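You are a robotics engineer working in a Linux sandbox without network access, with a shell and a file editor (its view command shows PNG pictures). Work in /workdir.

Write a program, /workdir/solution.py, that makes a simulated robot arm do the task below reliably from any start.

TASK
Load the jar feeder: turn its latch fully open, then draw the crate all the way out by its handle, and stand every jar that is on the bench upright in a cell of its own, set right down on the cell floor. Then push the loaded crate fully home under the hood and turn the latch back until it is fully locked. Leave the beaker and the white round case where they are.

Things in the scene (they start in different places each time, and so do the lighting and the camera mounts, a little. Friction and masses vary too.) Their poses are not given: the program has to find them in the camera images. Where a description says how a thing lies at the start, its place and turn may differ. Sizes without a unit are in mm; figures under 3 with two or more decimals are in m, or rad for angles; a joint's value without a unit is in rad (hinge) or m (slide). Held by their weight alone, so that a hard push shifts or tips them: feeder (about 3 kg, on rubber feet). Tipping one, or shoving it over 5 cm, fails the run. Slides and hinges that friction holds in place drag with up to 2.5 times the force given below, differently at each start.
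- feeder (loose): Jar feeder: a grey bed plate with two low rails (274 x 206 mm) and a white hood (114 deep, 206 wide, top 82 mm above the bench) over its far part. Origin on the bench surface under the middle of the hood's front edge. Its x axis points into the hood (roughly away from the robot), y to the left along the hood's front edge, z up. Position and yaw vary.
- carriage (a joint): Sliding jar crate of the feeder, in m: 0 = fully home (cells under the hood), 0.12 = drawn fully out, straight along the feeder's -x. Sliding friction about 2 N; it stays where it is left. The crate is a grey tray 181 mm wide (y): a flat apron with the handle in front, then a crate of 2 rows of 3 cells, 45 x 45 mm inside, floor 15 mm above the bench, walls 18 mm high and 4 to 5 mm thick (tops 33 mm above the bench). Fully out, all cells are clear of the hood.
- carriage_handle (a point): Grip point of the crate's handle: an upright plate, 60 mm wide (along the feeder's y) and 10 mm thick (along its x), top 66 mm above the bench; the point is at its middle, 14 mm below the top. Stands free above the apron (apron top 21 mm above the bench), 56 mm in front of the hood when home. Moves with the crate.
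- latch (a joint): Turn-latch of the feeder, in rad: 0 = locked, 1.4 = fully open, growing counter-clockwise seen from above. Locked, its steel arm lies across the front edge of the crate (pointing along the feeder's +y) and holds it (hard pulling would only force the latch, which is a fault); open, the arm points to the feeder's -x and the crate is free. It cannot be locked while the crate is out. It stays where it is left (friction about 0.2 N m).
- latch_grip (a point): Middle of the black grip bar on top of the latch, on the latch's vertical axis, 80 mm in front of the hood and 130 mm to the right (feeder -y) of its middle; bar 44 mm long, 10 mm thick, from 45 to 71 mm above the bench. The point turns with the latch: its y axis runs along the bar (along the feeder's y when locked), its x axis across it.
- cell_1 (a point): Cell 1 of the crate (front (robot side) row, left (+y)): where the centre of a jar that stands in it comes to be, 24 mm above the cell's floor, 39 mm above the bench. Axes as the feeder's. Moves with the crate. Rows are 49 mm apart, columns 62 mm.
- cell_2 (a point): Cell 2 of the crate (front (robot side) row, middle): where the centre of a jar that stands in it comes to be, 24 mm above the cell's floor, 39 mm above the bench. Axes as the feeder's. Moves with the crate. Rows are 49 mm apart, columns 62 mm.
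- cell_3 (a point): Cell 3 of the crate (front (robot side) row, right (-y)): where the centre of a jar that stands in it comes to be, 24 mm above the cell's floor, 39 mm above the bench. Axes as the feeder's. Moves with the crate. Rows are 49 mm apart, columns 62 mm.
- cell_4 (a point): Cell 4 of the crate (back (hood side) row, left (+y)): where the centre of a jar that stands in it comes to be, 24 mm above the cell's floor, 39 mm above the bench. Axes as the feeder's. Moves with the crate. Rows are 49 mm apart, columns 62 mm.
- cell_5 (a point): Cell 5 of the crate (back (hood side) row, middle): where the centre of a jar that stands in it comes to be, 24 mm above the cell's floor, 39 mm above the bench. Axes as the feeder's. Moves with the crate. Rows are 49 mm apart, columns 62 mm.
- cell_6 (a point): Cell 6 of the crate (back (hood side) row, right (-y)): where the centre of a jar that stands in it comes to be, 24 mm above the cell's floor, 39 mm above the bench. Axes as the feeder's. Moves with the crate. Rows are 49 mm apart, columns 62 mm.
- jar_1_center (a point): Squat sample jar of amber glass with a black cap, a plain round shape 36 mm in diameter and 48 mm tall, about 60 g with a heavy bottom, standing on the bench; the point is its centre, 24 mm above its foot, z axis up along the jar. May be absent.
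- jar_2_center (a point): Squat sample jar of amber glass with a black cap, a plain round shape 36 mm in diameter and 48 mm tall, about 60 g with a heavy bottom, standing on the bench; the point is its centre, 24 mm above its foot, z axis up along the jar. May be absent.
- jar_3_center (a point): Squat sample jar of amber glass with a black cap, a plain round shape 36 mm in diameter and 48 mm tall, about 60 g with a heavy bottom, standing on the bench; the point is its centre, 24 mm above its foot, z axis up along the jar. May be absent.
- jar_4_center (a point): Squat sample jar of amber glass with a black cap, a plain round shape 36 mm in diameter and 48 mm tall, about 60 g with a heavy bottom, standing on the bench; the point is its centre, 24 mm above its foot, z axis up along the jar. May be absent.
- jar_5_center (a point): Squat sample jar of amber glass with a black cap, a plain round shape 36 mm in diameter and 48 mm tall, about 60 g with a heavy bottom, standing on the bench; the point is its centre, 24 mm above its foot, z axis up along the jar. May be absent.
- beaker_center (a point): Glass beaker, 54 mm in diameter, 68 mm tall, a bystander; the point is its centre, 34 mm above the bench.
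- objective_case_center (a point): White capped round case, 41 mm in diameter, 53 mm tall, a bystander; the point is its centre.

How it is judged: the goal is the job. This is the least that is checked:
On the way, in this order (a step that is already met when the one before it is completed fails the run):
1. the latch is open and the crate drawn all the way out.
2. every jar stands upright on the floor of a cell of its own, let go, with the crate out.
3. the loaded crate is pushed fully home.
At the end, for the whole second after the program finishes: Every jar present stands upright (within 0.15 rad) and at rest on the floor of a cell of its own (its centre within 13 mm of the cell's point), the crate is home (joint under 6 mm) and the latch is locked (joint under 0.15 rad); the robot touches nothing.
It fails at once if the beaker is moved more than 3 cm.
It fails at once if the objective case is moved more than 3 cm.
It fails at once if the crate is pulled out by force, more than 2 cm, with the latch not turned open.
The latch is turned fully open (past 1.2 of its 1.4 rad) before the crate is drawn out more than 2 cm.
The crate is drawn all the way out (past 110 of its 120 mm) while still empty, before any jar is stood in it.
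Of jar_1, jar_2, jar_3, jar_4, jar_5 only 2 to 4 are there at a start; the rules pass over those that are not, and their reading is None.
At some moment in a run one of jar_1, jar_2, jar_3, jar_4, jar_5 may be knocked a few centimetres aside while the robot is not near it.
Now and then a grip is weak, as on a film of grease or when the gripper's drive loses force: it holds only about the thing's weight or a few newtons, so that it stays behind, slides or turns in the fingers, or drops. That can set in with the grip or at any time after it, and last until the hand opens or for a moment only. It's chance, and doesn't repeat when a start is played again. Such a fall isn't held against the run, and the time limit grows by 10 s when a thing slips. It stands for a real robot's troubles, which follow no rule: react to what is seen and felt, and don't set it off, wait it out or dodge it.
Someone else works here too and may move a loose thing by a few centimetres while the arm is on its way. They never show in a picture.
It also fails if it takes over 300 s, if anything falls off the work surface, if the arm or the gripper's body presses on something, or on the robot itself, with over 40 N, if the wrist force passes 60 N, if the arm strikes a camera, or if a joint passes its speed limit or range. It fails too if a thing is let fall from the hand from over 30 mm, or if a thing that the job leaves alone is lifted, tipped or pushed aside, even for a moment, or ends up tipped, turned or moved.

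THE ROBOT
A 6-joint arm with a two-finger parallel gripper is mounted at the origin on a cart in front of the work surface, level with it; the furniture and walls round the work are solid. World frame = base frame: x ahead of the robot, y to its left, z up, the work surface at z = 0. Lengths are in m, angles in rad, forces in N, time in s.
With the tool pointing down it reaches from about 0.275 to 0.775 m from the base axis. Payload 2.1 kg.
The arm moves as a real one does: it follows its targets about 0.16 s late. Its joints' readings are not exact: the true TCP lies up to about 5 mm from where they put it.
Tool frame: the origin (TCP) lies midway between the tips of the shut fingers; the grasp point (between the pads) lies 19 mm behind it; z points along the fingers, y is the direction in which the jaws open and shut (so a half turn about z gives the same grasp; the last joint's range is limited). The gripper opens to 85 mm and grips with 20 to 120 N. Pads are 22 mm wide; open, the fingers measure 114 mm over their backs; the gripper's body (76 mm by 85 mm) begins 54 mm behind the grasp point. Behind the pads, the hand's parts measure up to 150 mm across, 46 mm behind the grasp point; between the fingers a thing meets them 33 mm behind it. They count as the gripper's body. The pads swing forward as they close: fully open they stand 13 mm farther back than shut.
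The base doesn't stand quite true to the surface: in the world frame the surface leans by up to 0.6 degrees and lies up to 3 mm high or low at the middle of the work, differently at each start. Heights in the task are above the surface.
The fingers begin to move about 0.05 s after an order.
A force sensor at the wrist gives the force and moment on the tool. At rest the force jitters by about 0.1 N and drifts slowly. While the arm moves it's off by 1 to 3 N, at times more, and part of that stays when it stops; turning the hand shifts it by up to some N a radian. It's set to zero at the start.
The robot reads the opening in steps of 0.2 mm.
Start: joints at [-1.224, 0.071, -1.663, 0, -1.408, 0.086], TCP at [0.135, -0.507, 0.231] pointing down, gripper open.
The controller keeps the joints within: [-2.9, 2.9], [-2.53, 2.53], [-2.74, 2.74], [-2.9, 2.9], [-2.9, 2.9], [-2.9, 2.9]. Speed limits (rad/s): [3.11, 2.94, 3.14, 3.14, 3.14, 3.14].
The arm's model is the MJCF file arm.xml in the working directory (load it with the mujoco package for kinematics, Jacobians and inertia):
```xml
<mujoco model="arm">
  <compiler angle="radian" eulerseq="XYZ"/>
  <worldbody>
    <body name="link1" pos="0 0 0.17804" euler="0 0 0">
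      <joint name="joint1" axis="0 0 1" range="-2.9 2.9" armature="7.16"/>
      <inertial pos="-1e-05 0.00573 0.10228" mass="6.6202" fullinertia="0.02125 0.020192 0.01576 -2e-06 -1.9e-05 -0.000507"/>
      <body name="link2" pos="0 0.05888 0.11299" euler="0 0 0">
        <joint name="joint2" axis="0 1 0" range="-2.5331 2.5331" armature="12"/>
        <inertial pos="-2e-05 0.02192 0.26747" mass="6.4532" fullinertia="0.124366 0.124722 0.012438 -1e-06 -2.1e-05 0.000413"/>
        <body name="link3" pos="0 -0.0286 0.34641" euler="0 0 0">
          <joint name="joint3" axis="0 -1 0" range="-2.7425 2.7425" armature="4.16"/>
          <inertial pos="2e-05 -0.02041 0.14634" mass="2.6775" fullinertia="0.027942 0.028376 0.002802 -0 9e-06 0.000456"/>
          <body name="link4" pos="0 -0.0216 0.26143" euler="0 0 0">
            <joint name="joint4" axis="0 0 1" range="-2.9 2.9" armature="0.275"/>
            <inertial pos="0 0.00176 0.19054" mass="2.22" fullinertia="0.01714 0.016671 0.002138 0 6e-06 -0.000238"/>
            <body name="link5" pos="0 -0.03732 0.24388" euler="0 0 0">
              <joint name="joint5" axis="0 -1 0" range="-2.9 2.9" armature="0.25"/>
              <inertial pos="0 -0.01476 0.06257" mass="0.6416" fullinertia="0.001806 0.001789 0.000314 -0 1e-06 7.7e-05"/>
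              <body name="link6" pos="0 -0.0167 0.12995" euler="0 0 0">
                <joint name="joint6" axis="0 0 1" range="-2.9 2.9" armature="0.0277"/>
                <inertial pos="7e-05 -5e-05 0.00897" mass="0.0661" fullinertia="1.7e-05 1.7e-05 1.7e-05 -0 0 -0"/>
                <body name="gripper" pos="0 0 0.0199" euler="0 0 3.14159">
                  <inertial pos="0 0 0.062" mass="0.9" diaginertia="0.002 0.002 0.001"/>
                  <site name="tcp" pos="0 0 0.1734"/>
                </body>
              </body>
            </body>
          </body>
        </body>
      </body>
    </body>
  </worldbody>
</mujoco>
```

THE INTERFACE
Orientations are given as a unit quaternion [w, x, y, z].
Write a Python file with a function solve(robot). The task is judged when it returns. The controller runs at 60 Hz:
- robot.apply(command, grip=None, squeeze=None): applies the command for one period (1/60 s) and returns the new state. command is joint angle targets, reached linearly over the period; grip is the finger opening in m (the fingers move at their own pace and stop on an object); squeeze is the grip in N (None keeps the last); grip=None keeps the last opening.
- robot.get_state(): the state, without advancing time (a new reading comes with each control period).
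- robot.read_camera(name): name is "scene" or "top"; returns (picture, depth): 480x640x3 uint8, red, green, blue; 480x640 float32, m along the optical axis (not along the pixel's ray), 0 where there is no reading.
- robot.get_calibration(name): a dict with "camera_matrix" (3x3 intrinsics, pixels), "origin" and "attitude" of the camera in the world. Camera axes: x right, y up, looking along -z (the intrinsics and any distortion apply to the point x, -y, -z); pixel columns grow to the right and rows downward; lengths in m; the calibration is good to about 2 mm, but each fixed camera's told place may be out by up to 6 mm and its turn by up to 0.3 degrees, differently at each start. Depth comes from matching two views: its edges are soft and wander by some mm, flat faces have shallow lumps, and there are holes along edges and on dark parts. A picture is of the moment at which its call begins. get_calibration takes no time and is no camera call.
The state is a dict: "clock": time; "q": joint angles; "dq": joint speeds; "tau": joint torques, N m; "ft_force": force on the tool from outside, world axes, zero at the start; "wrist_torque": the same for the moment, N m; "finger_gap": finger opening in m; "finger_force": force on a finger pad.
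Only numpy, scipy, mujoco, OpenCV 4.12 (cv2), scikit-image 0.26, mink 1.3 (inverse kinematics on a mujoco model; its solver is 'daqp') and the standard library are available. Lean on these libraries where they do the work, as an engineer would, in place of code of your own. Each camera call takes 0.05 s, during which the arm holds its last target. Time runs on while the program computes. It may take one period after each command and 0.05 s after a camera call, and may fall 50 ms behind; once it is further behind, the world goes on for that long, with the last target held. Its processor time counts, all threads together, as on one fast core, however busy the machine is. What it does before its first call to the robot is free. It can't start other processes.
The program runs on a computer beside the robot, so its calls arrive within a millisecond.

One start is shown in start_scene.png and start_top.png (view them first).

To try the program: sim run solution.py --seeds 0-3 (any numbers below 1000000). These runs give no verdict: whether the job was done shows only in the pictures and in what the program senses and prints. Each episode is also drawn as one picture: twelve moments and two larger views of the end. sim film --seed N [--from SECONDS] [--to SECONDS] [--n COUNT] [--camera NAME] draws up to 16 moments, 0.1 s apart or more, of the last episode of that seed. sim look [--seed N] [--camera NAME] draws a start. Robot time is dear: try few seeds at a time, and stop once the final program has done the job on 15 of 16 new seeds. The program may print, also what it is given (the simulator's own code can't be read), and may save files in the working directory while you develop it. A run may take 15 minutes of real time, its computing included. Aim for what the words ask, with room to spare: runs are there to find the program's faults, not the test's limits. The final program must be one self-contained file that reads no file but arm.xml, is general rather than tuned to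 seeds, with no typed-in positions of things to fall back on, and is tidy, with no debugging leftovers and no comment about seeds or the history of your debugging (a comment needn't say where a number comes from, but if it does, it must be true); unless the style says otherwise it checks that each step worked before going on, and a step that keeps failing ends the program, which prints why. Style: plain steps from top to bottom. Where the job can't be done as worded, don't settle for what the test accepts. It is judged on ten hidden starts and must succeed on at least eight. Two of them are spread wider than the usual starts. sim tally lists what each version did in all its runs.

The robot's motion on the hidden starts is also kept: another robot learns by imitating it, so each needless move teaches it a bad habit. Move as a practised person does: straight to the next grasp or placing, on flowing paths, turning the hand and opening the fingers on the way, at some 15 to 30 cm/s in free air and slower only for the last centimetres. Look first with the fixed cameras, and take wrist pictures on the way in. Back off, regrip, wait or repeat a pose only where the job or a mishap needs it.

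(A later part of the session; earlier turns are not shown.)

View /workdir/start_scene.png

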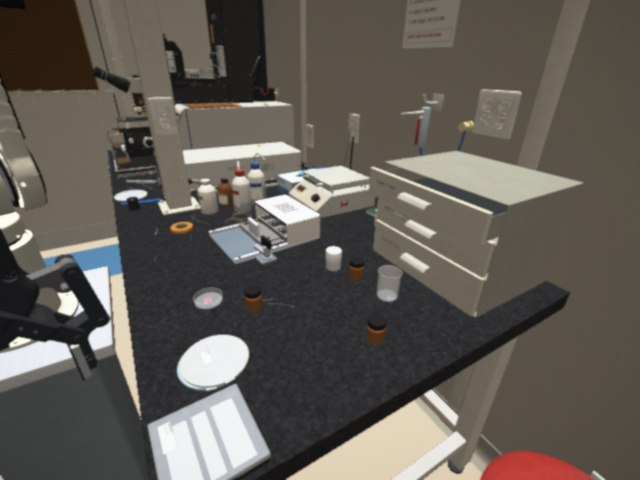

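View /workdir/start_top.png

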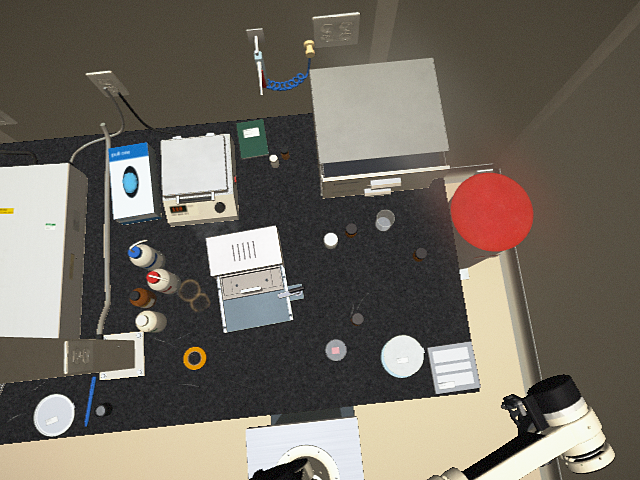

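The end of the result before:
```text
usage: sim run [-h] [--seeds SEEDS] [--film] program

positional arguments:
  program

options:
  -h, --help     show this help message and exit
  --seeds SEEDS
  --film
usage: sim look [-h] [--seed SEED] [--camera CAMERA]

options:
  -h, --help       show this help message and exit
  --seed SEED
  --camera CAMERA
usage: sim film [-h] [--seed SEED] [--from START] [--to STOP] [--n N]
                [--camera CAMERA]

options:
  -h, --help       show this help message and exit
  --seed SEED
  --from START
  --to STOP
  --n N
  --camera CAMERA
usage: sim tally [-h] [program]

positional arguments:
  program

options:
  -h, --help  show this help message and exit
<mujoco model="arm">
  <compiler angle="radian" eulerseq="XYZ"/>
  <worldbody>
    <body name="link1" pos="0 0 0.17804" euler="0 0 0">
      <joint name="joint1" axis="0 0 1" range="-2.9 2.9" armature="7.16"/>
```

```bash
cd /workdir; mkdir -p data; cat > grab.py <<'E'
import pickle, os, time
def solve(robot):
    d={'state':robot.get_state()}
    for n in ('top','scene'):
        d[n]=dict(cal=robot.get_calibration(n),frames=[robot.read_camera(n) for _ in range(4)])
    print(d['state'],d['top']['cal'],d['scene']['cal'])
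    k=int(abs(d['top']['cal']['origin'][0])*1e7)
    pickle.dump(d,open('data/g_%d_%d.pkl'%(time.time()*10,k),'wb')); print(k)
E
time sim run grab.py --seeds 0-5; ls -la data pics
```

```text
seed 0: ran (1.7 s)
  peaks (forces smoothed over 0.04 s; joint_speed as a share of its limit): {'wrist_N': 0.02, 'joint_speed': 0.0}
  printed:
    {'clock': 0.0, 'q': array([-1.22450954e+00,  7.06251505e-02, -1.66331288e+00,  7.42697514e-05,
           -1.40770901e+00,  8.64716765e-02]), 'dq': array([ 1.25504201e-03, -1.06725074e-03, -2.67159763e-03, -1.11651763e-03,
           -2.66698125e-03,  7.77059140e-05]), 'tau': array([-5.95215584e-02, -2.76845740e+01,  2.39857013e+01, -7.89963867e-01,
            6.84694751e-03,  2.30629544e-03]), 'ft_force': array([0., 0., 0.]), 'wrist_torque': array([-3.40108678e-05, -4.78543776e-04,  2.89476107e-04]), 'finger_force': 0.0, 'finger_gap': 0.08543200000000001} {'camera_matrix': array([[455.50573824,   0.        , 326.23622019],
           [  0.        , 455.50573824, 244.4335579 ],
           [  0.        ,   0.        ,   1.        ]]), 'origin': array([ 0.37140461, -0.1066247 ,  1.356051  ]), 'attitude': array([-0.70166048, -0.07343321,  0.07057218,  0.70519479])} {'camera_matrix': array([[333.70467679,   0.        , 325.00558101],
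           [  0.        , 333.70467679, 239.7562506 ],
           [  0.        ,   0.        ,   1.        ]]), 'origin': array([ 0.26354419, -0.78182107,  0.46449392]), 'attitude': array([ 0.82840303,  0.50028601, -0.1159652 , -0.22363902])}
    3714046
seed 1: ran (1.7 s)
  peaks (forces smoothed over 0.04 s; joint_speed as a share of its limit): {'wrist_N': 0.02, 'joint_speed': 0.0}
  printed:
    {'clock': 0.0, 'q': array([-1.22450150e+00,  7.09531914e-02, -1.66374411e+00,  5.78505470e-05,
           -1.40770425e+00,  8.65066667e-02]), 'dq': array([-0.00037673,  0.00057366, -0.00231003, -0.00026068,  0.00233878,
            0.00180633]), 'tau': array([ 1.91844763e-01, -2.40920488e+01,  2.13677797e+01, -7.65829231e-01,
            4.38170014e-03,  5.32710936e-03]), 'ft_force': array([0., 0., 0.]), 'wrist_torque': array([0.00554659, 0.00369752, 0.00209002]), 'finger_force': 0.0, 'finger_gap': 0.08543200000000001} {'camera_matrix': array([[455.50573824,   0.        , 326.23622019],
           [  0.        , 455.50573824, 244.4335579 ],
           [  0.        ,   0.        ,   1.        ]]), 'origin': array([ 0.38212195, -0.10902876,  1.35070969]), 'attitude': array([-0.69791153, -0.05854862,  0.06255458,  0.71104042])} {'camera_matrix': array([[333.70467679,   0.        , 325.00558101],
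           [  0.        , 333.70467679, 239.7562506 ],
           [  0.        ,   0.        ,   1.        ]]), 'origin': array([ 0.2835238 , -0.76058368,  0.4711977 ]), 'attitude': array([ 0.8317876 ,  0.49335512, -0.12555858, -0.22128071])}
    3821219
seed 2: ran (1.7 s)
  peaks (forces smoothed over 0.04 s; joint_speed as a share of its limit): {'wrist_N': 0.03, 'joint_speed': 0.0}
  printed:
    {'clock': 0.0, 'q': array([-1.22447767e+00,  7.09520335e-02, -1.66373563e+00,  7.34980348e-05,
           -1.40771986e+00,  8.65171854e-02]), 'dq': array([-0.00078144, -0.00101653,  0.00153391,  0.000931  ,  0.0017614 ,
           -0.00200284]), 'tau': array([-1.17415106e-01, -2.39752123e+01,  2.13854224e+01, -7.95184856e-01,
            7.15795090e-03, -4.08933212e-03]), 'ft_force': array([0., 0., 0.]), 'wrist_torque': array([-8.51465182e-05,  8.05798998e-04,  6.07647748e-04]), 'finger_force': 0.0, 'finger_gap': 0.08543200000000001} {'camera_matrix': array([[455.50573824,   0.        , 326.23622019],
           [  0.        , 455.50573824, 244.4335579 ],
           [  0.        ,   0.        ,   1.        ]]), 'origin': array([ 0.35479508, -0.12684692,  1.37653024]), 'attitude': array([-0.69273739, -0.07530269,  0.06640908,  0.71416682])} {'camera_matrix': array([[333.70467679,   0.        , 325.00558101],
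           [  0.        , 333.70467679, 239.7562506 ],
           [  0.        ,   0.        ,   1.        ]]), 'origin': array([ 0.25796949, -0.7827929 ,  0.46818458]), 'attitude': array([ 0.83351867,  0.4929019 , -0.12811629, -0.21419748])}
    3547950
seed 3: ran (1.7 s)
  peaks (forces smoothed over 0.04 s; joint_speed as a share of its limit): {'wrist_N': 0.03, 'joint_speed': 0.0}
  printed:
    {'clock': 0.0, 'q': array([-1.22448837e+00,  7.06334036e-02, -1.66374921e+00,  7.35885987e-05,
           -1.40768525e+00,  8.64995490e-02]), 'dq': array([-0.00122271,  0.00108119,  0.00015129,  0.00131533, -0.00042687,
           -0.00122444]), 'tau': array([-2.39820472e-01, -2.79009904e+01,  2.13508291e+01, -8.02313925e-01,
           -4.01669693e-03, -8.34628312e-04]), 'ft_force': array([0., 0., 0.]), 'wrist_torque': array([-0.00436653,  0.00068392,  0.00332871]), 'finger_force': 0.0, 'finger_gap': 0.08543200000000001} {'camera_matrix': array([[455.50573824,   0.        , 326.23622019],
           [  0.        , 455.50573824, 244.4335579 ],
           [  0.        ,   0.        ,   1.        ]]), 'origin': array([ 0.35886768, -0.12166302,  1.36758979]), 'attitude': array([-0.69909021, -0.07182955,  0.06696735,  0.70825755])} {'camera_matrix': array([[333.70467679,   0.        , 325.00558101],
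           [  0.        , 333.70467679, 239.7562506 ],
           [  0.        ,   0.        ,   1.        ]]), 'origin': array([ 0.26365078, -0.76921304,  0.47047811]), 'attitude': array([ 0.83511004,  0.49724115, -0.13382551, -0.19347658])}
    3588676
seed 4: ran (1.7 s)
  peaks (forces smoothed over 0.04 s; joint_speed as a share of its limit): {'wrist_N': 0.01, 'joint_speed': 0.0}
  printed:
    {'clock': 0.0, 'q': array([-1.22449756e+00,  7.06367239e-02, -1.66332623e+00,  7.96663786e-05,
           -1.40770101e+00,  8.64985748e-02]), 'dq': array([-0.00050584,  0.00026503, -0.00061959, -0.0012087 , -0.00137532,
            0.00014605]), 'tau': array([ 1.54500403e-01, -2.78695121e+01,  2.39550605e+01, -7.69148586e-01,
           -8.53154257e-03, -3.01749309e-03]), 'ft_force': array([0., 0., 0.]), 'wrist_torque': array([ 0.00077459, -0.00144874,  0.00677938]), 'finger_force': 0.0, 'finger_gap': 0.08543200000000001} {'camera_matrix': array([[455.50573824,   0.        , 326.23622019],
           [  0.        , 455.50573824, 244.4335579 ],
           [  0.        ,   0.        ,   1.        ]]), 'origin': array([ 0.380744  , -0.10819328,  1.3497373 ]), 'attitude': array([-0.6771961 , -0.07021112,  0.07198575,  0.7288991 ])} {'camera_matrix': array([[333.70467679,   0.        , 325.00558101],
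           [  0.        , 333.70467679, 239.7562506 ],
           [  0.        ,   0.        ,   1.        ]]), 'origin': array([ 0.27721982, -0.75551599,  0.49569149]), 'attitude': array([ 0.84213988,  0.47598515, -0.12428764, -0.22088716])}
    3807440
seed 5: ran (1.7 s)
  peaks (forces smoothed over 0.04 s; joint_speed as a share of its limit): {'wrist_N': 0.03, 'joint_speed': 0.0}
  printed:
    {'clock': 0.0, 'q': array([-1.22448998e+00,  7.06231208e-02, -1.66333034e+00,  5.16237802e-05,
           -1.40770122e+00,  8.64822377e-02]), 'dq': array([ 0.00069065,  0.00255545, -0.00093586, -0.00246827,  0.00065778,
           -0.00038287]), 'tau': array([-9.81294377e-02, -2.76132770e+01,  2.39945485e+01, -7.87754104e-01,
            7.59331711e-03,  2.63289379e-03]), 'ft_force': array([0., 0., 0.]), 'wrist_torque': array([-0.00652441, -0.00229471, -0.00055662]), 'finger_force': 0.0, 'finger_gap': 0.08543200000000001} {'camera_matrix': array([[455.50573824,   0.        , 326.23622019],
           [  0.        , 455.50573824, 244.4335579 ],
           [  0.        ,   0.        ,   1.        ]]), 'origin': array([ 0.34647581, -0.12283044,  1.37588187]), 'attitude': array([-0.68935888, -0.07784776,  0.07213751,  0.71660327])} {'camera_matrix': array([[333.70467679,   0.        , 325.00558101],
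           [  0.        , 333.70467679, 239.7562506 ],
           [  0.        ,   0.        ,   1.        ]]), 'origin': array([ 0.2685594 , -0.75518515,  0.4616602 ]), 'attitude': array([ 0.82026637,  0.50753025, -0.13087262, -0.22901637])}
    3464758
6 run
data:
total 100832
drwxr-xr-x 2 agent agent     4096 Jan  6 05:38 .
drwxr-xr-x 4 agent agent     4096 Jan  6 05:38 ..
-rw-r--r-- 1 agent agent 17205157 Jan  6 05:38 g_17992139221_3547950.pkl
-rw-r--r-- 1 agent agent 17205157 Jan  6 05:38 g_17992139221_3714046.pkl
-rw-r--r-- 1 agent agent 17205157 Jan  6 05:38 g_17992139221_3821219.pkl
-rw-r--r-- 1 agent agent 17205157 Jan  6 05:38 g_17992139222_3588676.pkl
-rw-r--r-- 1 agent agent 17205157 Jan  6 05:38 g_17992139273_3464758.pkl
-rw-r--r-- 1 agent agent 17205157 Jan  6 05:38 g_17992139274_3807440.pkl

pics:
total 8
drwxr-xr-x 2 agent agent 4096 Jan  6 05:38 .
drwxr-xr-x 4 agent agent 4096 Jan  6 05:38 ..

real	0m12.794s
user	0m0.025s
sys	0m0.004s
```

```bash
cd /workdir; i=0; for k in 3714046 3821219 3547950 3588676 3807440 3464758; do mv data/g_*_$k.pkl data/s$i.pkl; i=$((i+1)); done
cat > dv.py <<'E'
import pickle, numpy as np, cv2
from scipy.spatial.transform import Rotation as R
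def load(i): return pickle.load(open(f'data/s{i}.pkl','rb'))
def cloud(cal,dep):
    K=cal['camera_matrix'];Rm=R.from_quat(cal['attitude'],scalar_first=True).as_matrix()@np.diag([1,-1,-1])
    v,u=np.mgrid[:480,:640]
    P=np.stack([(u-K[0,2])/K[0,0]*dep,(v-K[1,2])/K[1,1]*dep,dep],-1)
    return P@Rm.T+cal['origin']
def hmap(z,valid,lo=-.01,hi=.1):
    c=cv2.applyColorMap(np.clip((z-lo)/(hi-lo)*255,0,255).astype(np.uint8),cv2.COLORMAP_TURBO);c[~valid]=0;return c
E
cat > v1.py <<'E'
from dv import *
for n,sl in (('top',np.s_[150:400,150:480]),('scene',np.s_[140:390,130:460])):
  ims=[cv2.resize(load(i)[n]['frames'][0][0][sl][...,::-1],None,fx=2,fy=2,interpolation=cv2.INTER_CUBIC) for i in range(6)]
  cv2.imwrite(f'pics/all_{n}.png',np.vstack([np.hstack(ims[:3]),np.hstack(ims[3:])]))
d=load(0);rows=[]
for n,sl in (('top',np.s_[180:380,180:460]),('scene',np.s_[170:370,170:450])):
  im,dep=d[n]['frames'][0];P=cloud(d[n]['cal'],dep)
  rows.append(np.hstack([cv2.resize(x[sl],None,fx=3.5,fy=3.5,interpolation=cv2.INTER_NEAREST) for x in (im[...,::-1],hmap(P[...,2],dep>0))]))
  D=np.array([f[1] for f in d[n]['frames']]);ok=(D>0).all(0)
  print(n,np.median(D.std(0)[sl][ok[sl]]), np.array([f[0] for f in d[n]['frames']]).std(0).mean())
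cv2.imwrite('pics/z.png',np.vstack(rows))
E
python v1.py
```

View /workdir/pics/all_top.png

View /workdir/pics/all_scene.png

View /workdir/pics/z.png

```text
top 0.0024361815 2.086654226430038
scene 0.0014934994 0.5350764675349726
```

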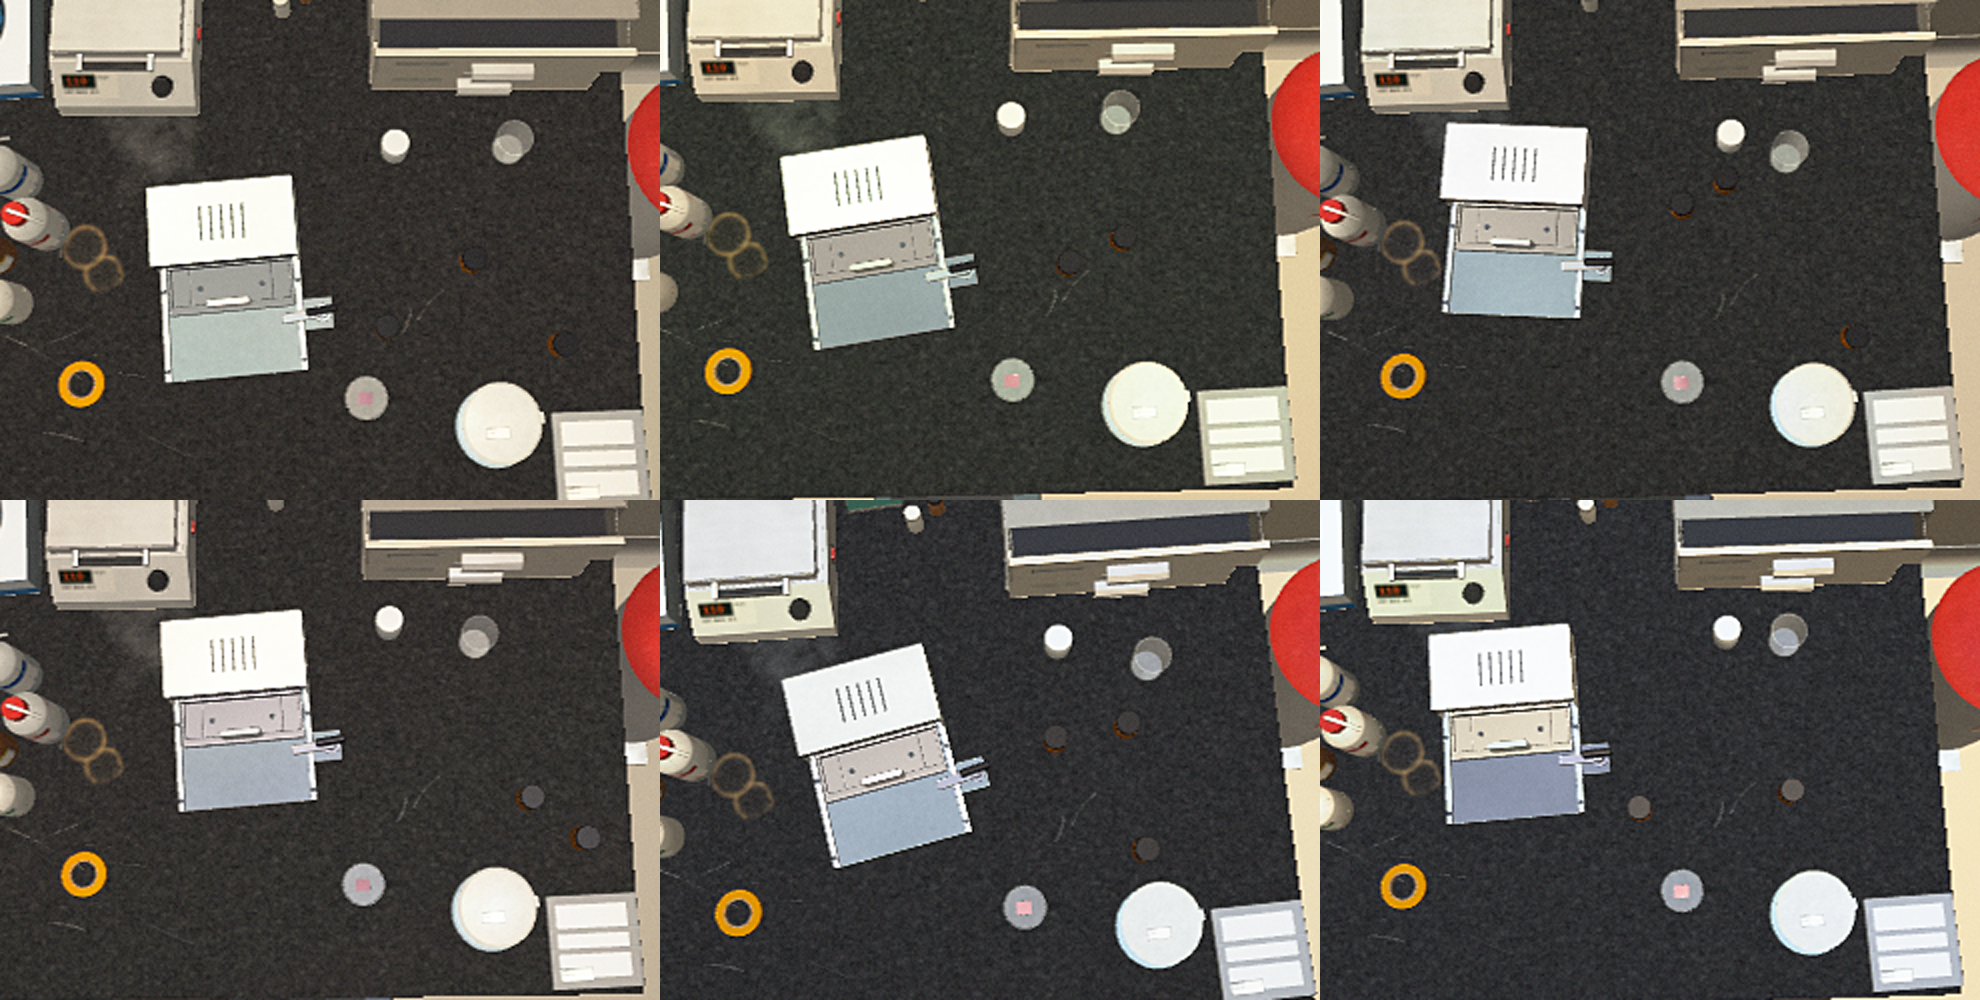

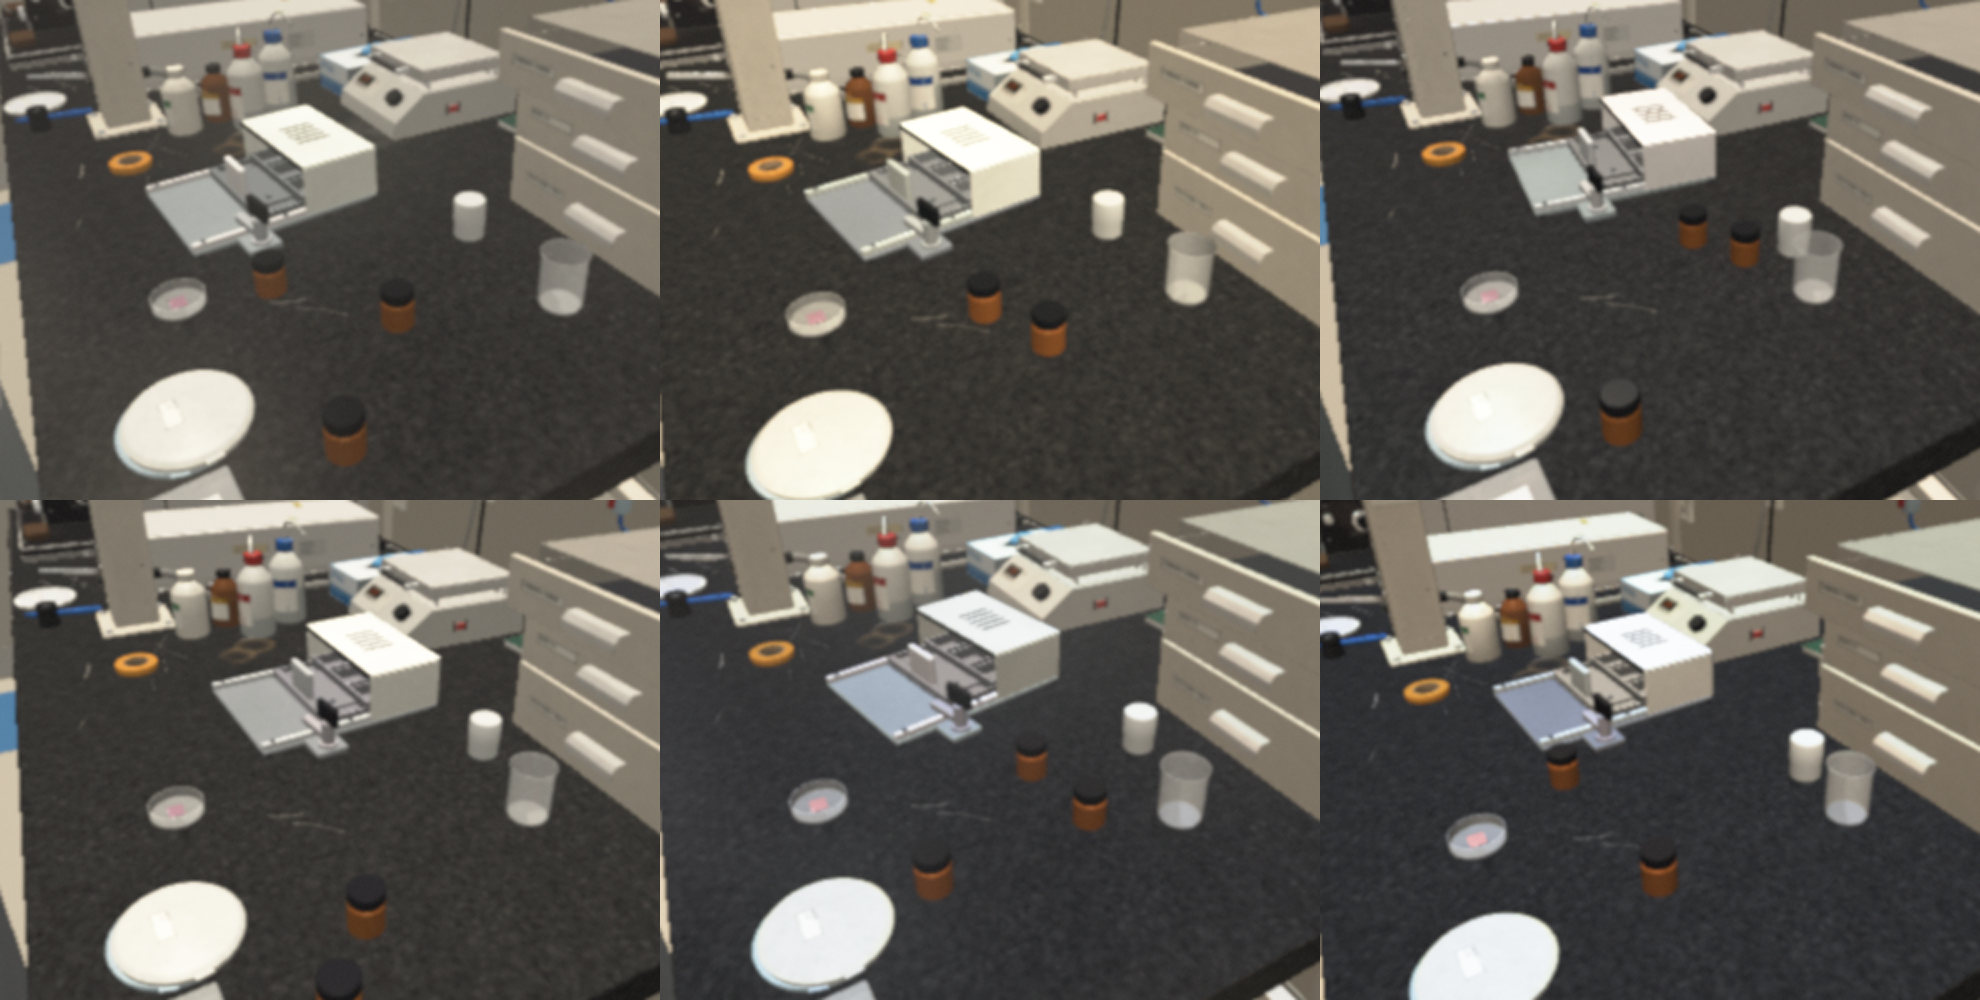

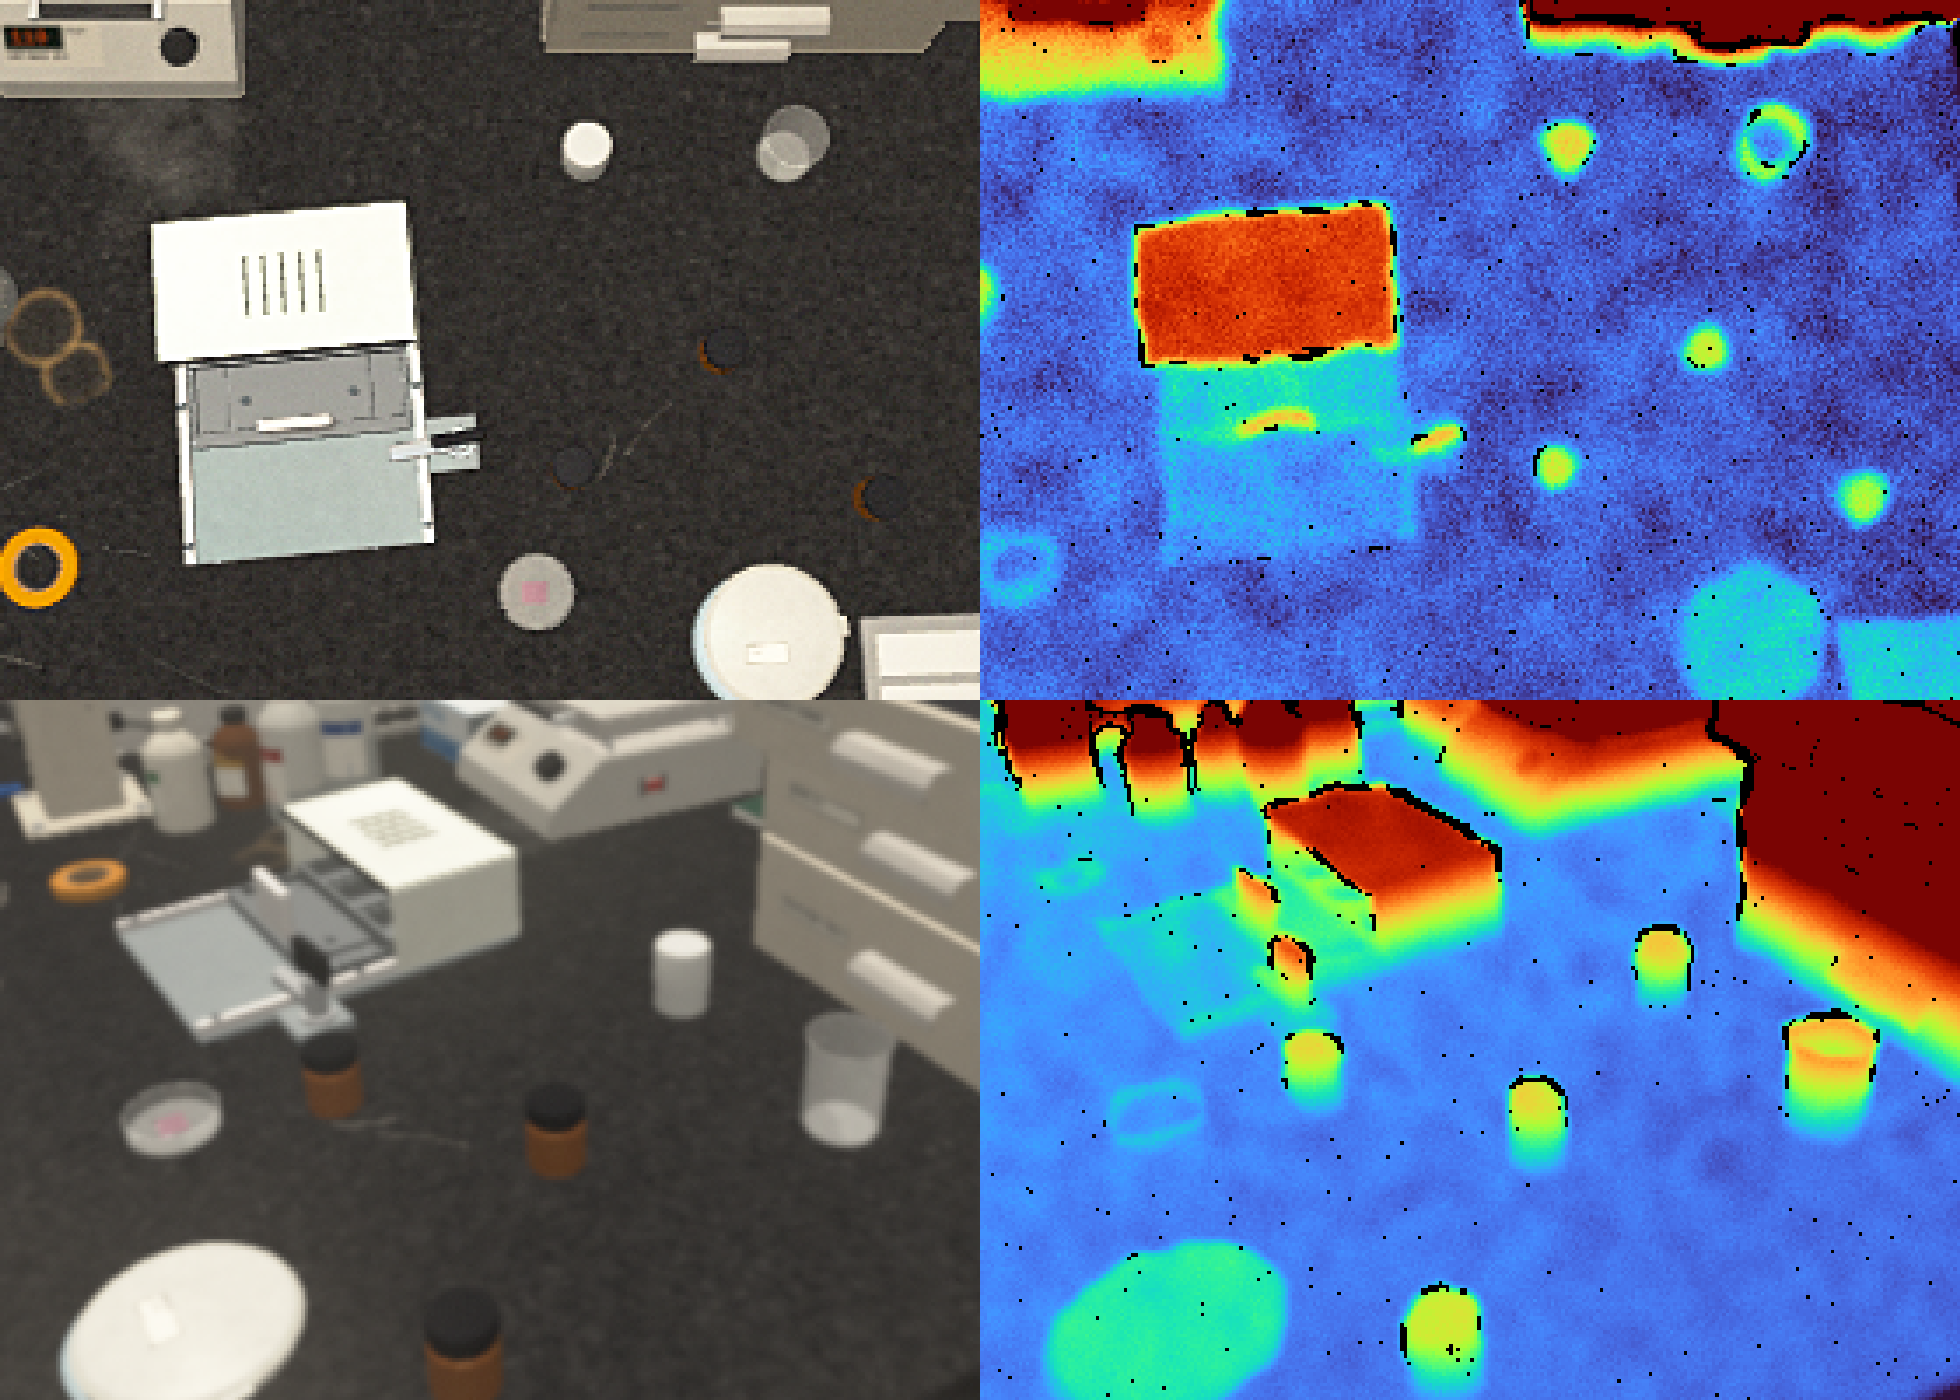

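```bash
cd /workdir; cat > v2.py <<'E'
from dv import *
ims=[]
for i in range(6):
  d=load(i);row=[]
  for n in ('top','scene'):
    D=np.array([f[1] for f in d[n]['frames']]);dep=np.where((D>0).all(0),D.mean(0),0)
    P=cloud(d[n]['cal'],dep);m=(dep>0)&(P[...,0]>.2)&(P[...,0]<.8)&(abs(P[...,1]+.1)<.4)&(abs(P[...,2])<.02)
    Q=P[m];k=np.ones(len(Q),bool);A=np.c_[Q[:,0]-.45,Q[:,1]+.1,np.ones(len(Q))]
    for t in (.01,.006,.005,.004,.004):
      c=np.linalg.lstsq(A[k],Q[k,2],rcond=None)[0];k=abs(A@c-Q[:,2])<t
    print(i,n,np.degrees(c[:2]).round(2),(c[2]*1e3).round(1),(A@c-Q[:,2])[k].std())
    z=P[...,2]-(c[0]*(P[...,0]-.45)+c[1]*(P[...,1]+.1)+c[2])
    row.append(hmap(z,dep>0,-.008,.008))
  ims.append(np.vstack(row))
cv2.imwrite('pics/z.png',np.hstack(ims[:3]))
d=load(1)
a=np.mean([f[0] for f in d['top']['frames']],0).astype(np.uint8)[205:335,195:325,::-1]
b=np.mean([f[0] for f in d['scene']['frames']],0).astype(np.uint8)[165:295,195:325,::-1]
cv2.imwrite('pics/zoom.png',np.hstack([cv2.resize(x,None,fx=7,fy=7,interpolation=cv2.INTER_CUBIC) for x in (a,b)]))
E
python v2.py; sim look --seed 1 --camera foo
```

View /workdir/pics/z.png

View /workdir/pics/zoom.png

```text
0 top [-0.05  0.33] 1.7 0.0019157801295126137
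0 scene [-0.21  0.65] 8.9 0.00117512302974226
1 top [-0.61  0.21] 1.0 0.001905086793766489
1 scene [-0.42  0.22] 0.9 0.0011192428015531005
2 top [0.22 0.54] 3.7 0.0018859589448775437
2 scene [0.17 0.76] 1.2 0.0012050760506022117
3 top [ 0.51 -0.07] -5.9 0.0018975698757250283
3 scene [0.68 0.02] -7.2 0.0012295498289701797
4 top [-0.44 -0.08] 4.7 0.0018651066871991388
4 scene [-0.51 -0.11] 6.1 0.0011566812424230982
5 top [-0.04  0.56] -1.4 0.001899161576791696
5 scene [-0.12  0.4 ] -1.7 0.0011336576813186557
refused: cameras: scene, top
```

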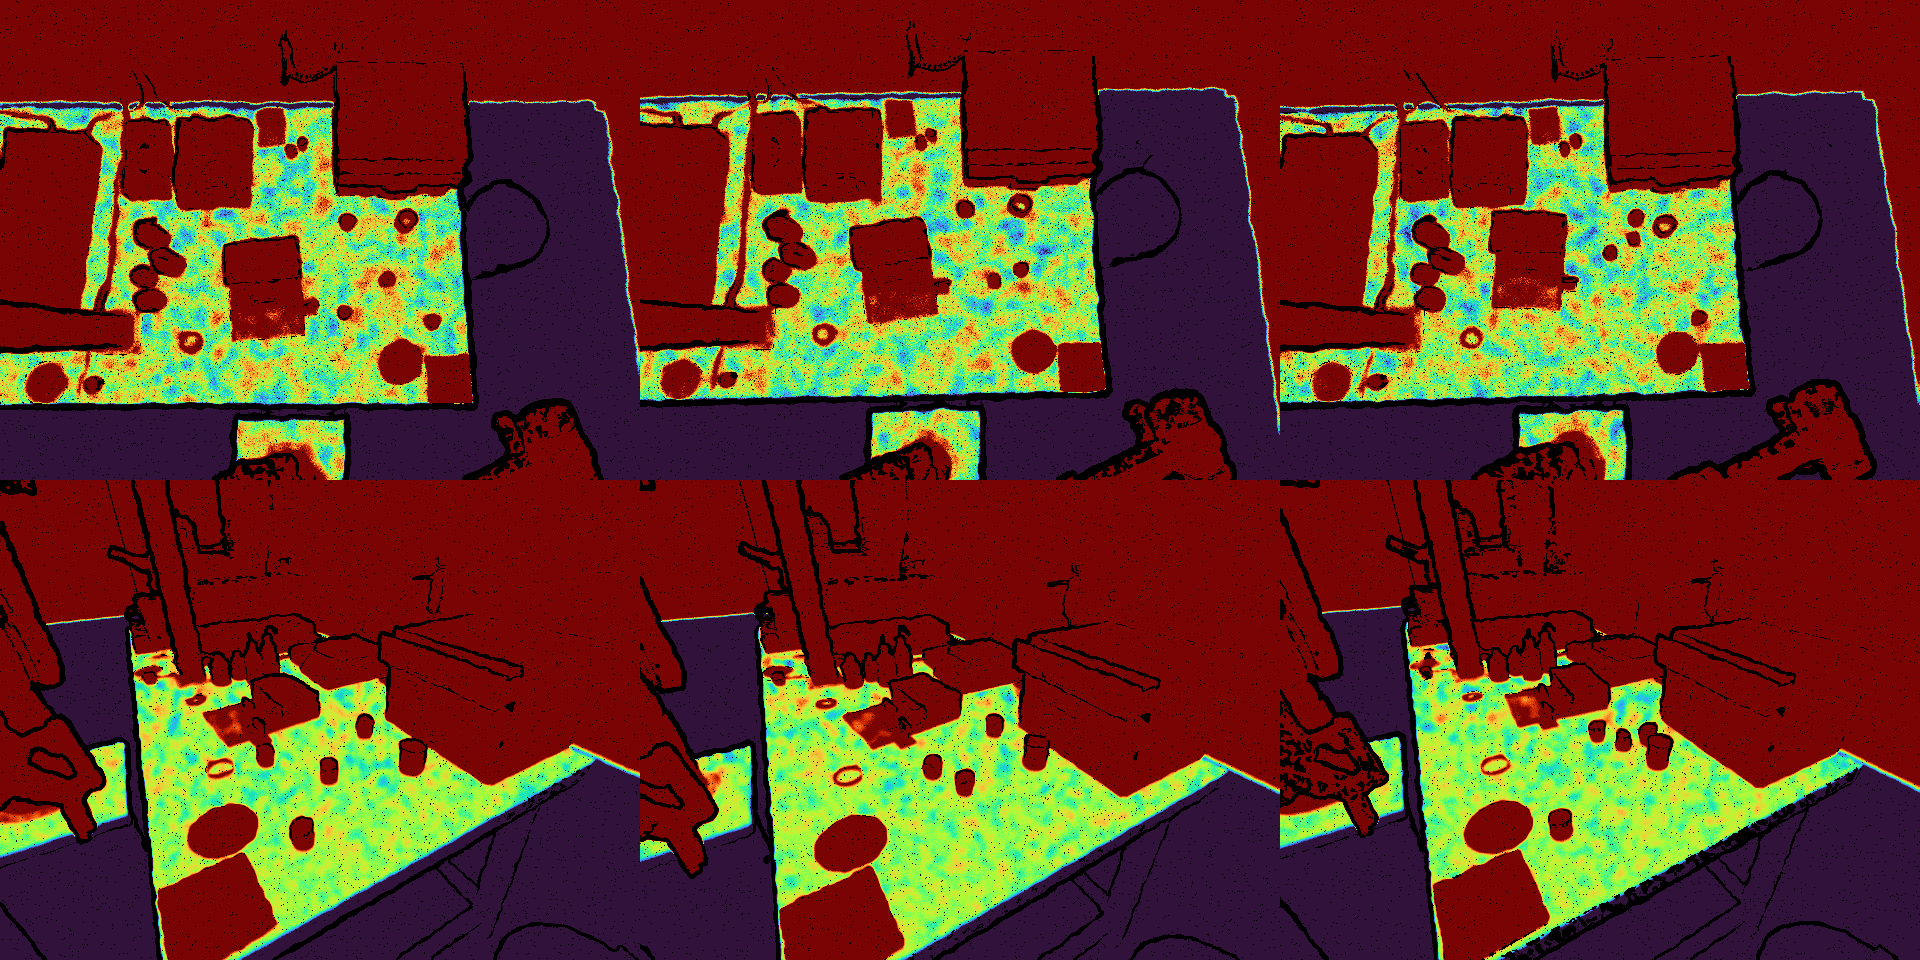

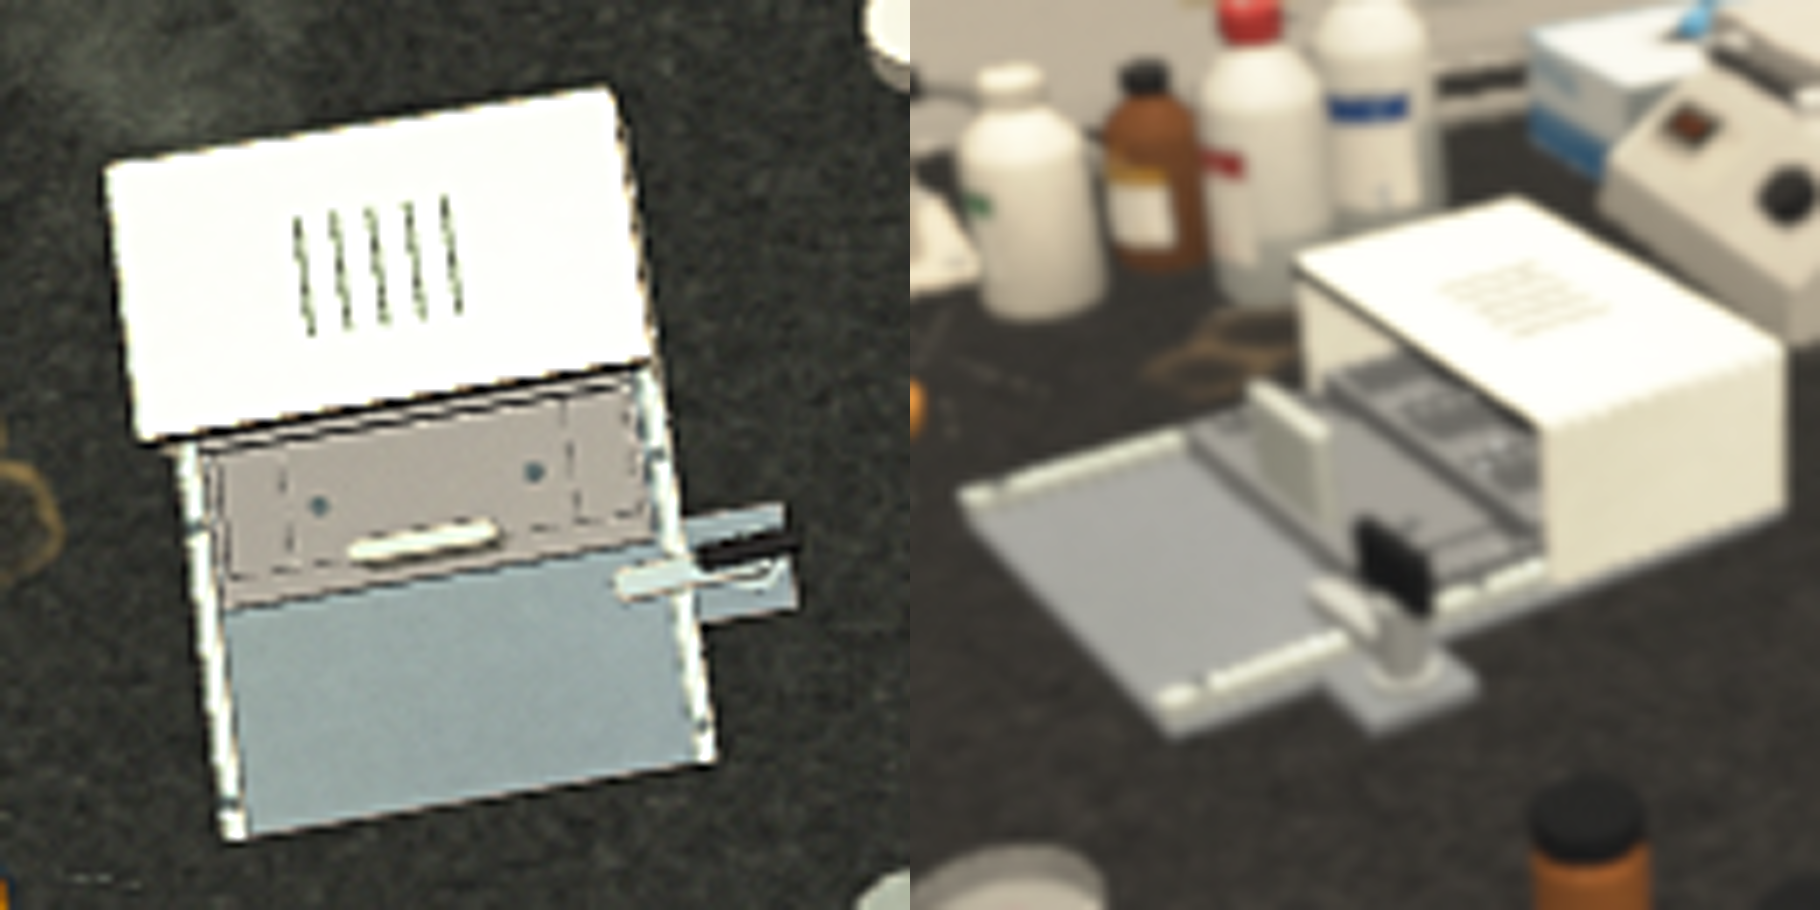

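```bash
cd /workdir; cat > p1.py <<'E'
from dv import *
from scipy import ndimage
from scipy.optimize import least_squares
import time
class Cam:
    def __init__(s,cal,dep):
        s.K=cal['camera_matrix'];s.R=R.from_quat(cal['attitude'],scalar_first=True).as_matrix()@np.diag([1,-1,-1]);s.o=cal['origin'].copy()
        P=cloud(cal,dep)[::3,::3];m=(P[...,0]>.2)&(P[...,0]<.8)&(abs(P[...,1]+.1)<.4)&(abs(P[...,2])<.02)
        Q=P[m];k=np.ones(len(Q),bool);A=np.c_[Q[:,0]-.45,Q[:,1]+.1,np.ones(len(Q))]
        for t in (.01,.006,.005,.004,.004):
            c=np.linalg.lstsq(A[k],Q[k,2],rcond=None)[0];k=abs(A@c-Q[:,2])<t
        L=R.from_rotvec([-c[1],c[0],0]).as_matrix();p=np.array([.45,-.1,0])
        s.R=L@s.R;s.o=L@(s.o-p-[0,0,c[2]])+p
    def proj(s,P):
        q=(P-s.o)@s.R;return q[...,:2]/q[...,2:]*s.K[0,0]+s.K[:2,2]
    def cloud(s,dep):
        K=s.K;v,u=np.mgrid[:480,:640]
        return np.stack([(u-K[0,2])/K[0,0]*dep,(v-K[1,2])/K[1,1]*dep,dep],-1)@s.R.T+s.o
def tf(p,P):
    c,s=np.cos(p[2]),np.sin(p[2]);return np.asarray(P)@np.array([[c,s,0],[-s,c,0],[0,0,1]])+[p[0],p[1],0]
def coarse(cam,dep):
    P=cam.cloud(dep);m=(dep>0)&(abs(P[...,2]-.082)<.012)
    m=ndimage.binary_opening(ndimage.binary_closing(m),iterations=2);L,n=ndimage.label(m);best=None
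    for i in range(1,n+1):
        Q=P[(L==i)&(dep>0)][:,:2].astype(np.float32)
        if len(Q)<500: continue
        c,(w,h),a=cv2.minAreaRect(Q)
        if w>h: w,h,a=h,w,a+90
        e=abs(w-.114)+abs(h-.206);a=(np.radians(a)+np.pi/2)%np.pi-np.pi/2
        if best is None or e<best[0]: best=(e,np.array([c[0]-.057*np.cos(a),c[1]-.057*np.sin(a),a]))
    return best
# a,b, inside point
E={'top':dict(hf=[(0,-95,82),(0,95,82),(50,0,82)],hb=[(114,-95,82),(114,95,82),(50,0,82)],hl=[(8,103,82),(106,103,82),(50,0,82)],hr=[(8,-103,82),(106,-103,82),(50,0,82)],
  bf=[(-160,-85,8),(-160,85,8),(0,0,8)],bl=[(-150,103,8),(-20,103,8),(0,0,8)],br=[(-150,-103,8),(-110,-103,8),(0,0,8)]),
 'scene':dict(hf=[(0,-95,82),(0,95,82),(50,0,82)],hb=[(114,-95,82),(114,95,82),(50,0,82)],hl=[(8,103,82),(106,103,82),(50,0,82)],hv=[(114,-103,10),(114,-103,75),(50,-103,40)],
  hs=[(0,-103,25),(0,-103,75),(50,-103,40)],bf=[(-160,-95,4),(-160,95,4),(0,0,4)],br=[(-40,-103,0),(106,-103,0),(0,-103,40)],br2=[(-155,-103,0),(-115,-103,0),(0,-103,40)],bl=[(-150,103,12),(-80,103,12),(0,0,12)])}
def fit(cam,g,p,edges,use):
    pts=[];tan=[];ins=[];nm=[]
    for k,(a,b,i) in edges.items():
        a,b,i=np.array([a,b,i])/1e3
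        for t in np.linspace(0,1,int(np.linalg.norm(b-a)/.005)): pts.append(a+t*(b-a));tan.append(b-a);ins.append(i);nm.append(k)
    pts,tan,ins,nm=map(np.array,(pts,tan,ins,nm))
    for w in (5,2.5,2):
        u=cam.proj(tf(p,pts));t=cam.proj(tf(p,pts+.01*tan))-u;n=t[:,::-1]*[1,-1];n/=np.linalg.norm(n,axis=1)[:,None]
        n*=np.sign(((cam.proj(tf(p,ins))-u)*n).sum(1))[:,None]
        s=np.arange(-w-1,w+1.01,.25);xy=u[:,None]+s[:,None]*n[:,None]
        pr=ndimage.map_coordinates(g,[xy[...,1],xy[...,0]],order=1);gr=pr[:,8:]-pr[:,:-8];s=s[4:-4]
        j=gr.argmax(1);W=np.clip(gr-.5*gr.max(1)[:,None],0,None)*(abs(s-s[j][:,None])<1.6);off=(W*s).sum(1)/(W.sum(1)+1e-9)
        tg=u+off[:,None]*n;ok=np.isin(nm,use)&(gr.max(1)>15)
        f=lambda p:((cam.proj(tf(p,pts))-tg)*n).sum(1)
        p=least_squares(lambda p:f(p)[ok],p,loss='cauchy',f_scale=.4).x
    r=f(p);return p,{k:round(float(np.median(r[nm==k])),2) for k in edges}
if __name__=='__main__':
  for i in range(6):
    d=load(i);C={n:Cam(d[n]['cal'],d[n]['frames'][0][1]) for n in ('top','scene')}
    e,p=coarse(C['top'],d['top']['frames'][0][1]);print(i,e,p)
    for n in C:
        q,r=fit(C[n],d[n]['frames'][0][0].mean(2),p,E[n],list(E[n]));print('   ',n,(q[:2]*1e3).round(1),np.degrees(q[2]).round(2),r)
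E
python p1.py
```

```text
0 0.002201482474803909 [0.53237323 0.08034555 0.0828977 ]
    top [534.8  81.6] 4.83 {'hf': -0.14, 'hb': -0.08, 'hl': 0.09, 'hr': 0.55, 'bf': 0.04, 'bl': 0.17, 'br': 0.13}
    scene [529.6  84. ] 5.03 {'hf': 0.49, 'hb': 0.16, 'hl': -0.49, 'hv': 0.89, 'hs': -0.25, 'bf': 0.02, 'br': -0.11, 'br2': -0.16, 'bl': 1.24}
1 0.006811067759990699 [0.55569424 0.09184808 0.18173967]
    top [556.5  94.2] 8.12 {'hf': -0.05, 'hb': -0.2, 'hl': 0.09, 'hr': 0.57, 'bf': -0.18, 'bl': 0.03, 'br': -0.06}
    scene [562.2  91.3] 8.48 {'hf': 0.65, 'hb': 0.26, 'hl': -0.28, 'hv': 0.96, 'hs': -0.15, 'bf': 0.03, 'br': -0.33, 'br2': 0.01, 'bl': 1.2}
2 0.0005803483724594188 [ 0.60706363  0.12168881 -0.06830369]
    top [608.4 121.8] -4.36 {'hf': -0.12, 'hb': -0.23, 'hl': -0.08, 'hr': 0.14, 'bf': -0.08, 'bl': 0.1, 'br': -0.06}
    scene [598.9 126.6] -3.77 {'hf': 0.42, 'hb': -0.31, 'hl': -0.72, 'hv': 0.73, 'hs': -0.21, 'bf': -0.31, 'br': -0.11, 'br2': -0.06, 'bl': 1.03}
3 0.014847948968410477 [0.61124396 0.05980734 0.02559628]
    top [616.6  56.8] 4.09 {'hf': -0.13, 'hb': -0.01, 'hl': 0.11, 'hr': 0.51, 'bf': 0.07, 'bl': 0.14, 'br': 0.1}
    scene [615.2  67.4] 4.31 {'hf': 0.62, 'hb': 0.18, 'hl': -0.18, 'hv': 0.87, 'hs': -0.12, 'bf': -0.01, 'br': -0.1, 'br2': -0.21, 'bl': 1.37}
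4 0.007311701595783218 [0.58642759 0.0832577  0.20176268]
    top [585.8  84.4] 10.87 {'hf': -0.11, 'hb': -0.32, 'hl': -0.13, 'hr': 0.05, 'bf': -0.22, 'bl': 0.1, 'br': -0.2}
    scene [583.7  84. ] 11.21 {'hf': 0.47, 'hb': -0.04, 'hl': -0.44, 'hv': 0.8, 'hs': -0.04, 'bf': -0.16, 'br': -0.11, 'br2': -0.06, 'bl': 1.2}
5 0.004439554929733261 [0.61312281 0.12863051 0.05762032]
    top [614.  132.6] 2.7 {'hf': -0.09, 'hb': -0.11, 'hl': -0.01, 'hr': 0.24, 'bf': -0.06, 'bl': 0.11, 'br': -0.07}
    scene [611.2 141.1] 3.44 {'hf': 0.32, 'hb': 0.1, 'hl': -0.18, 'hv': 1.19, 'hs': -0.31, 'bf': -0.03, 'br': -0.08, 'br2': -0.58, 'bl': 1.31}
```

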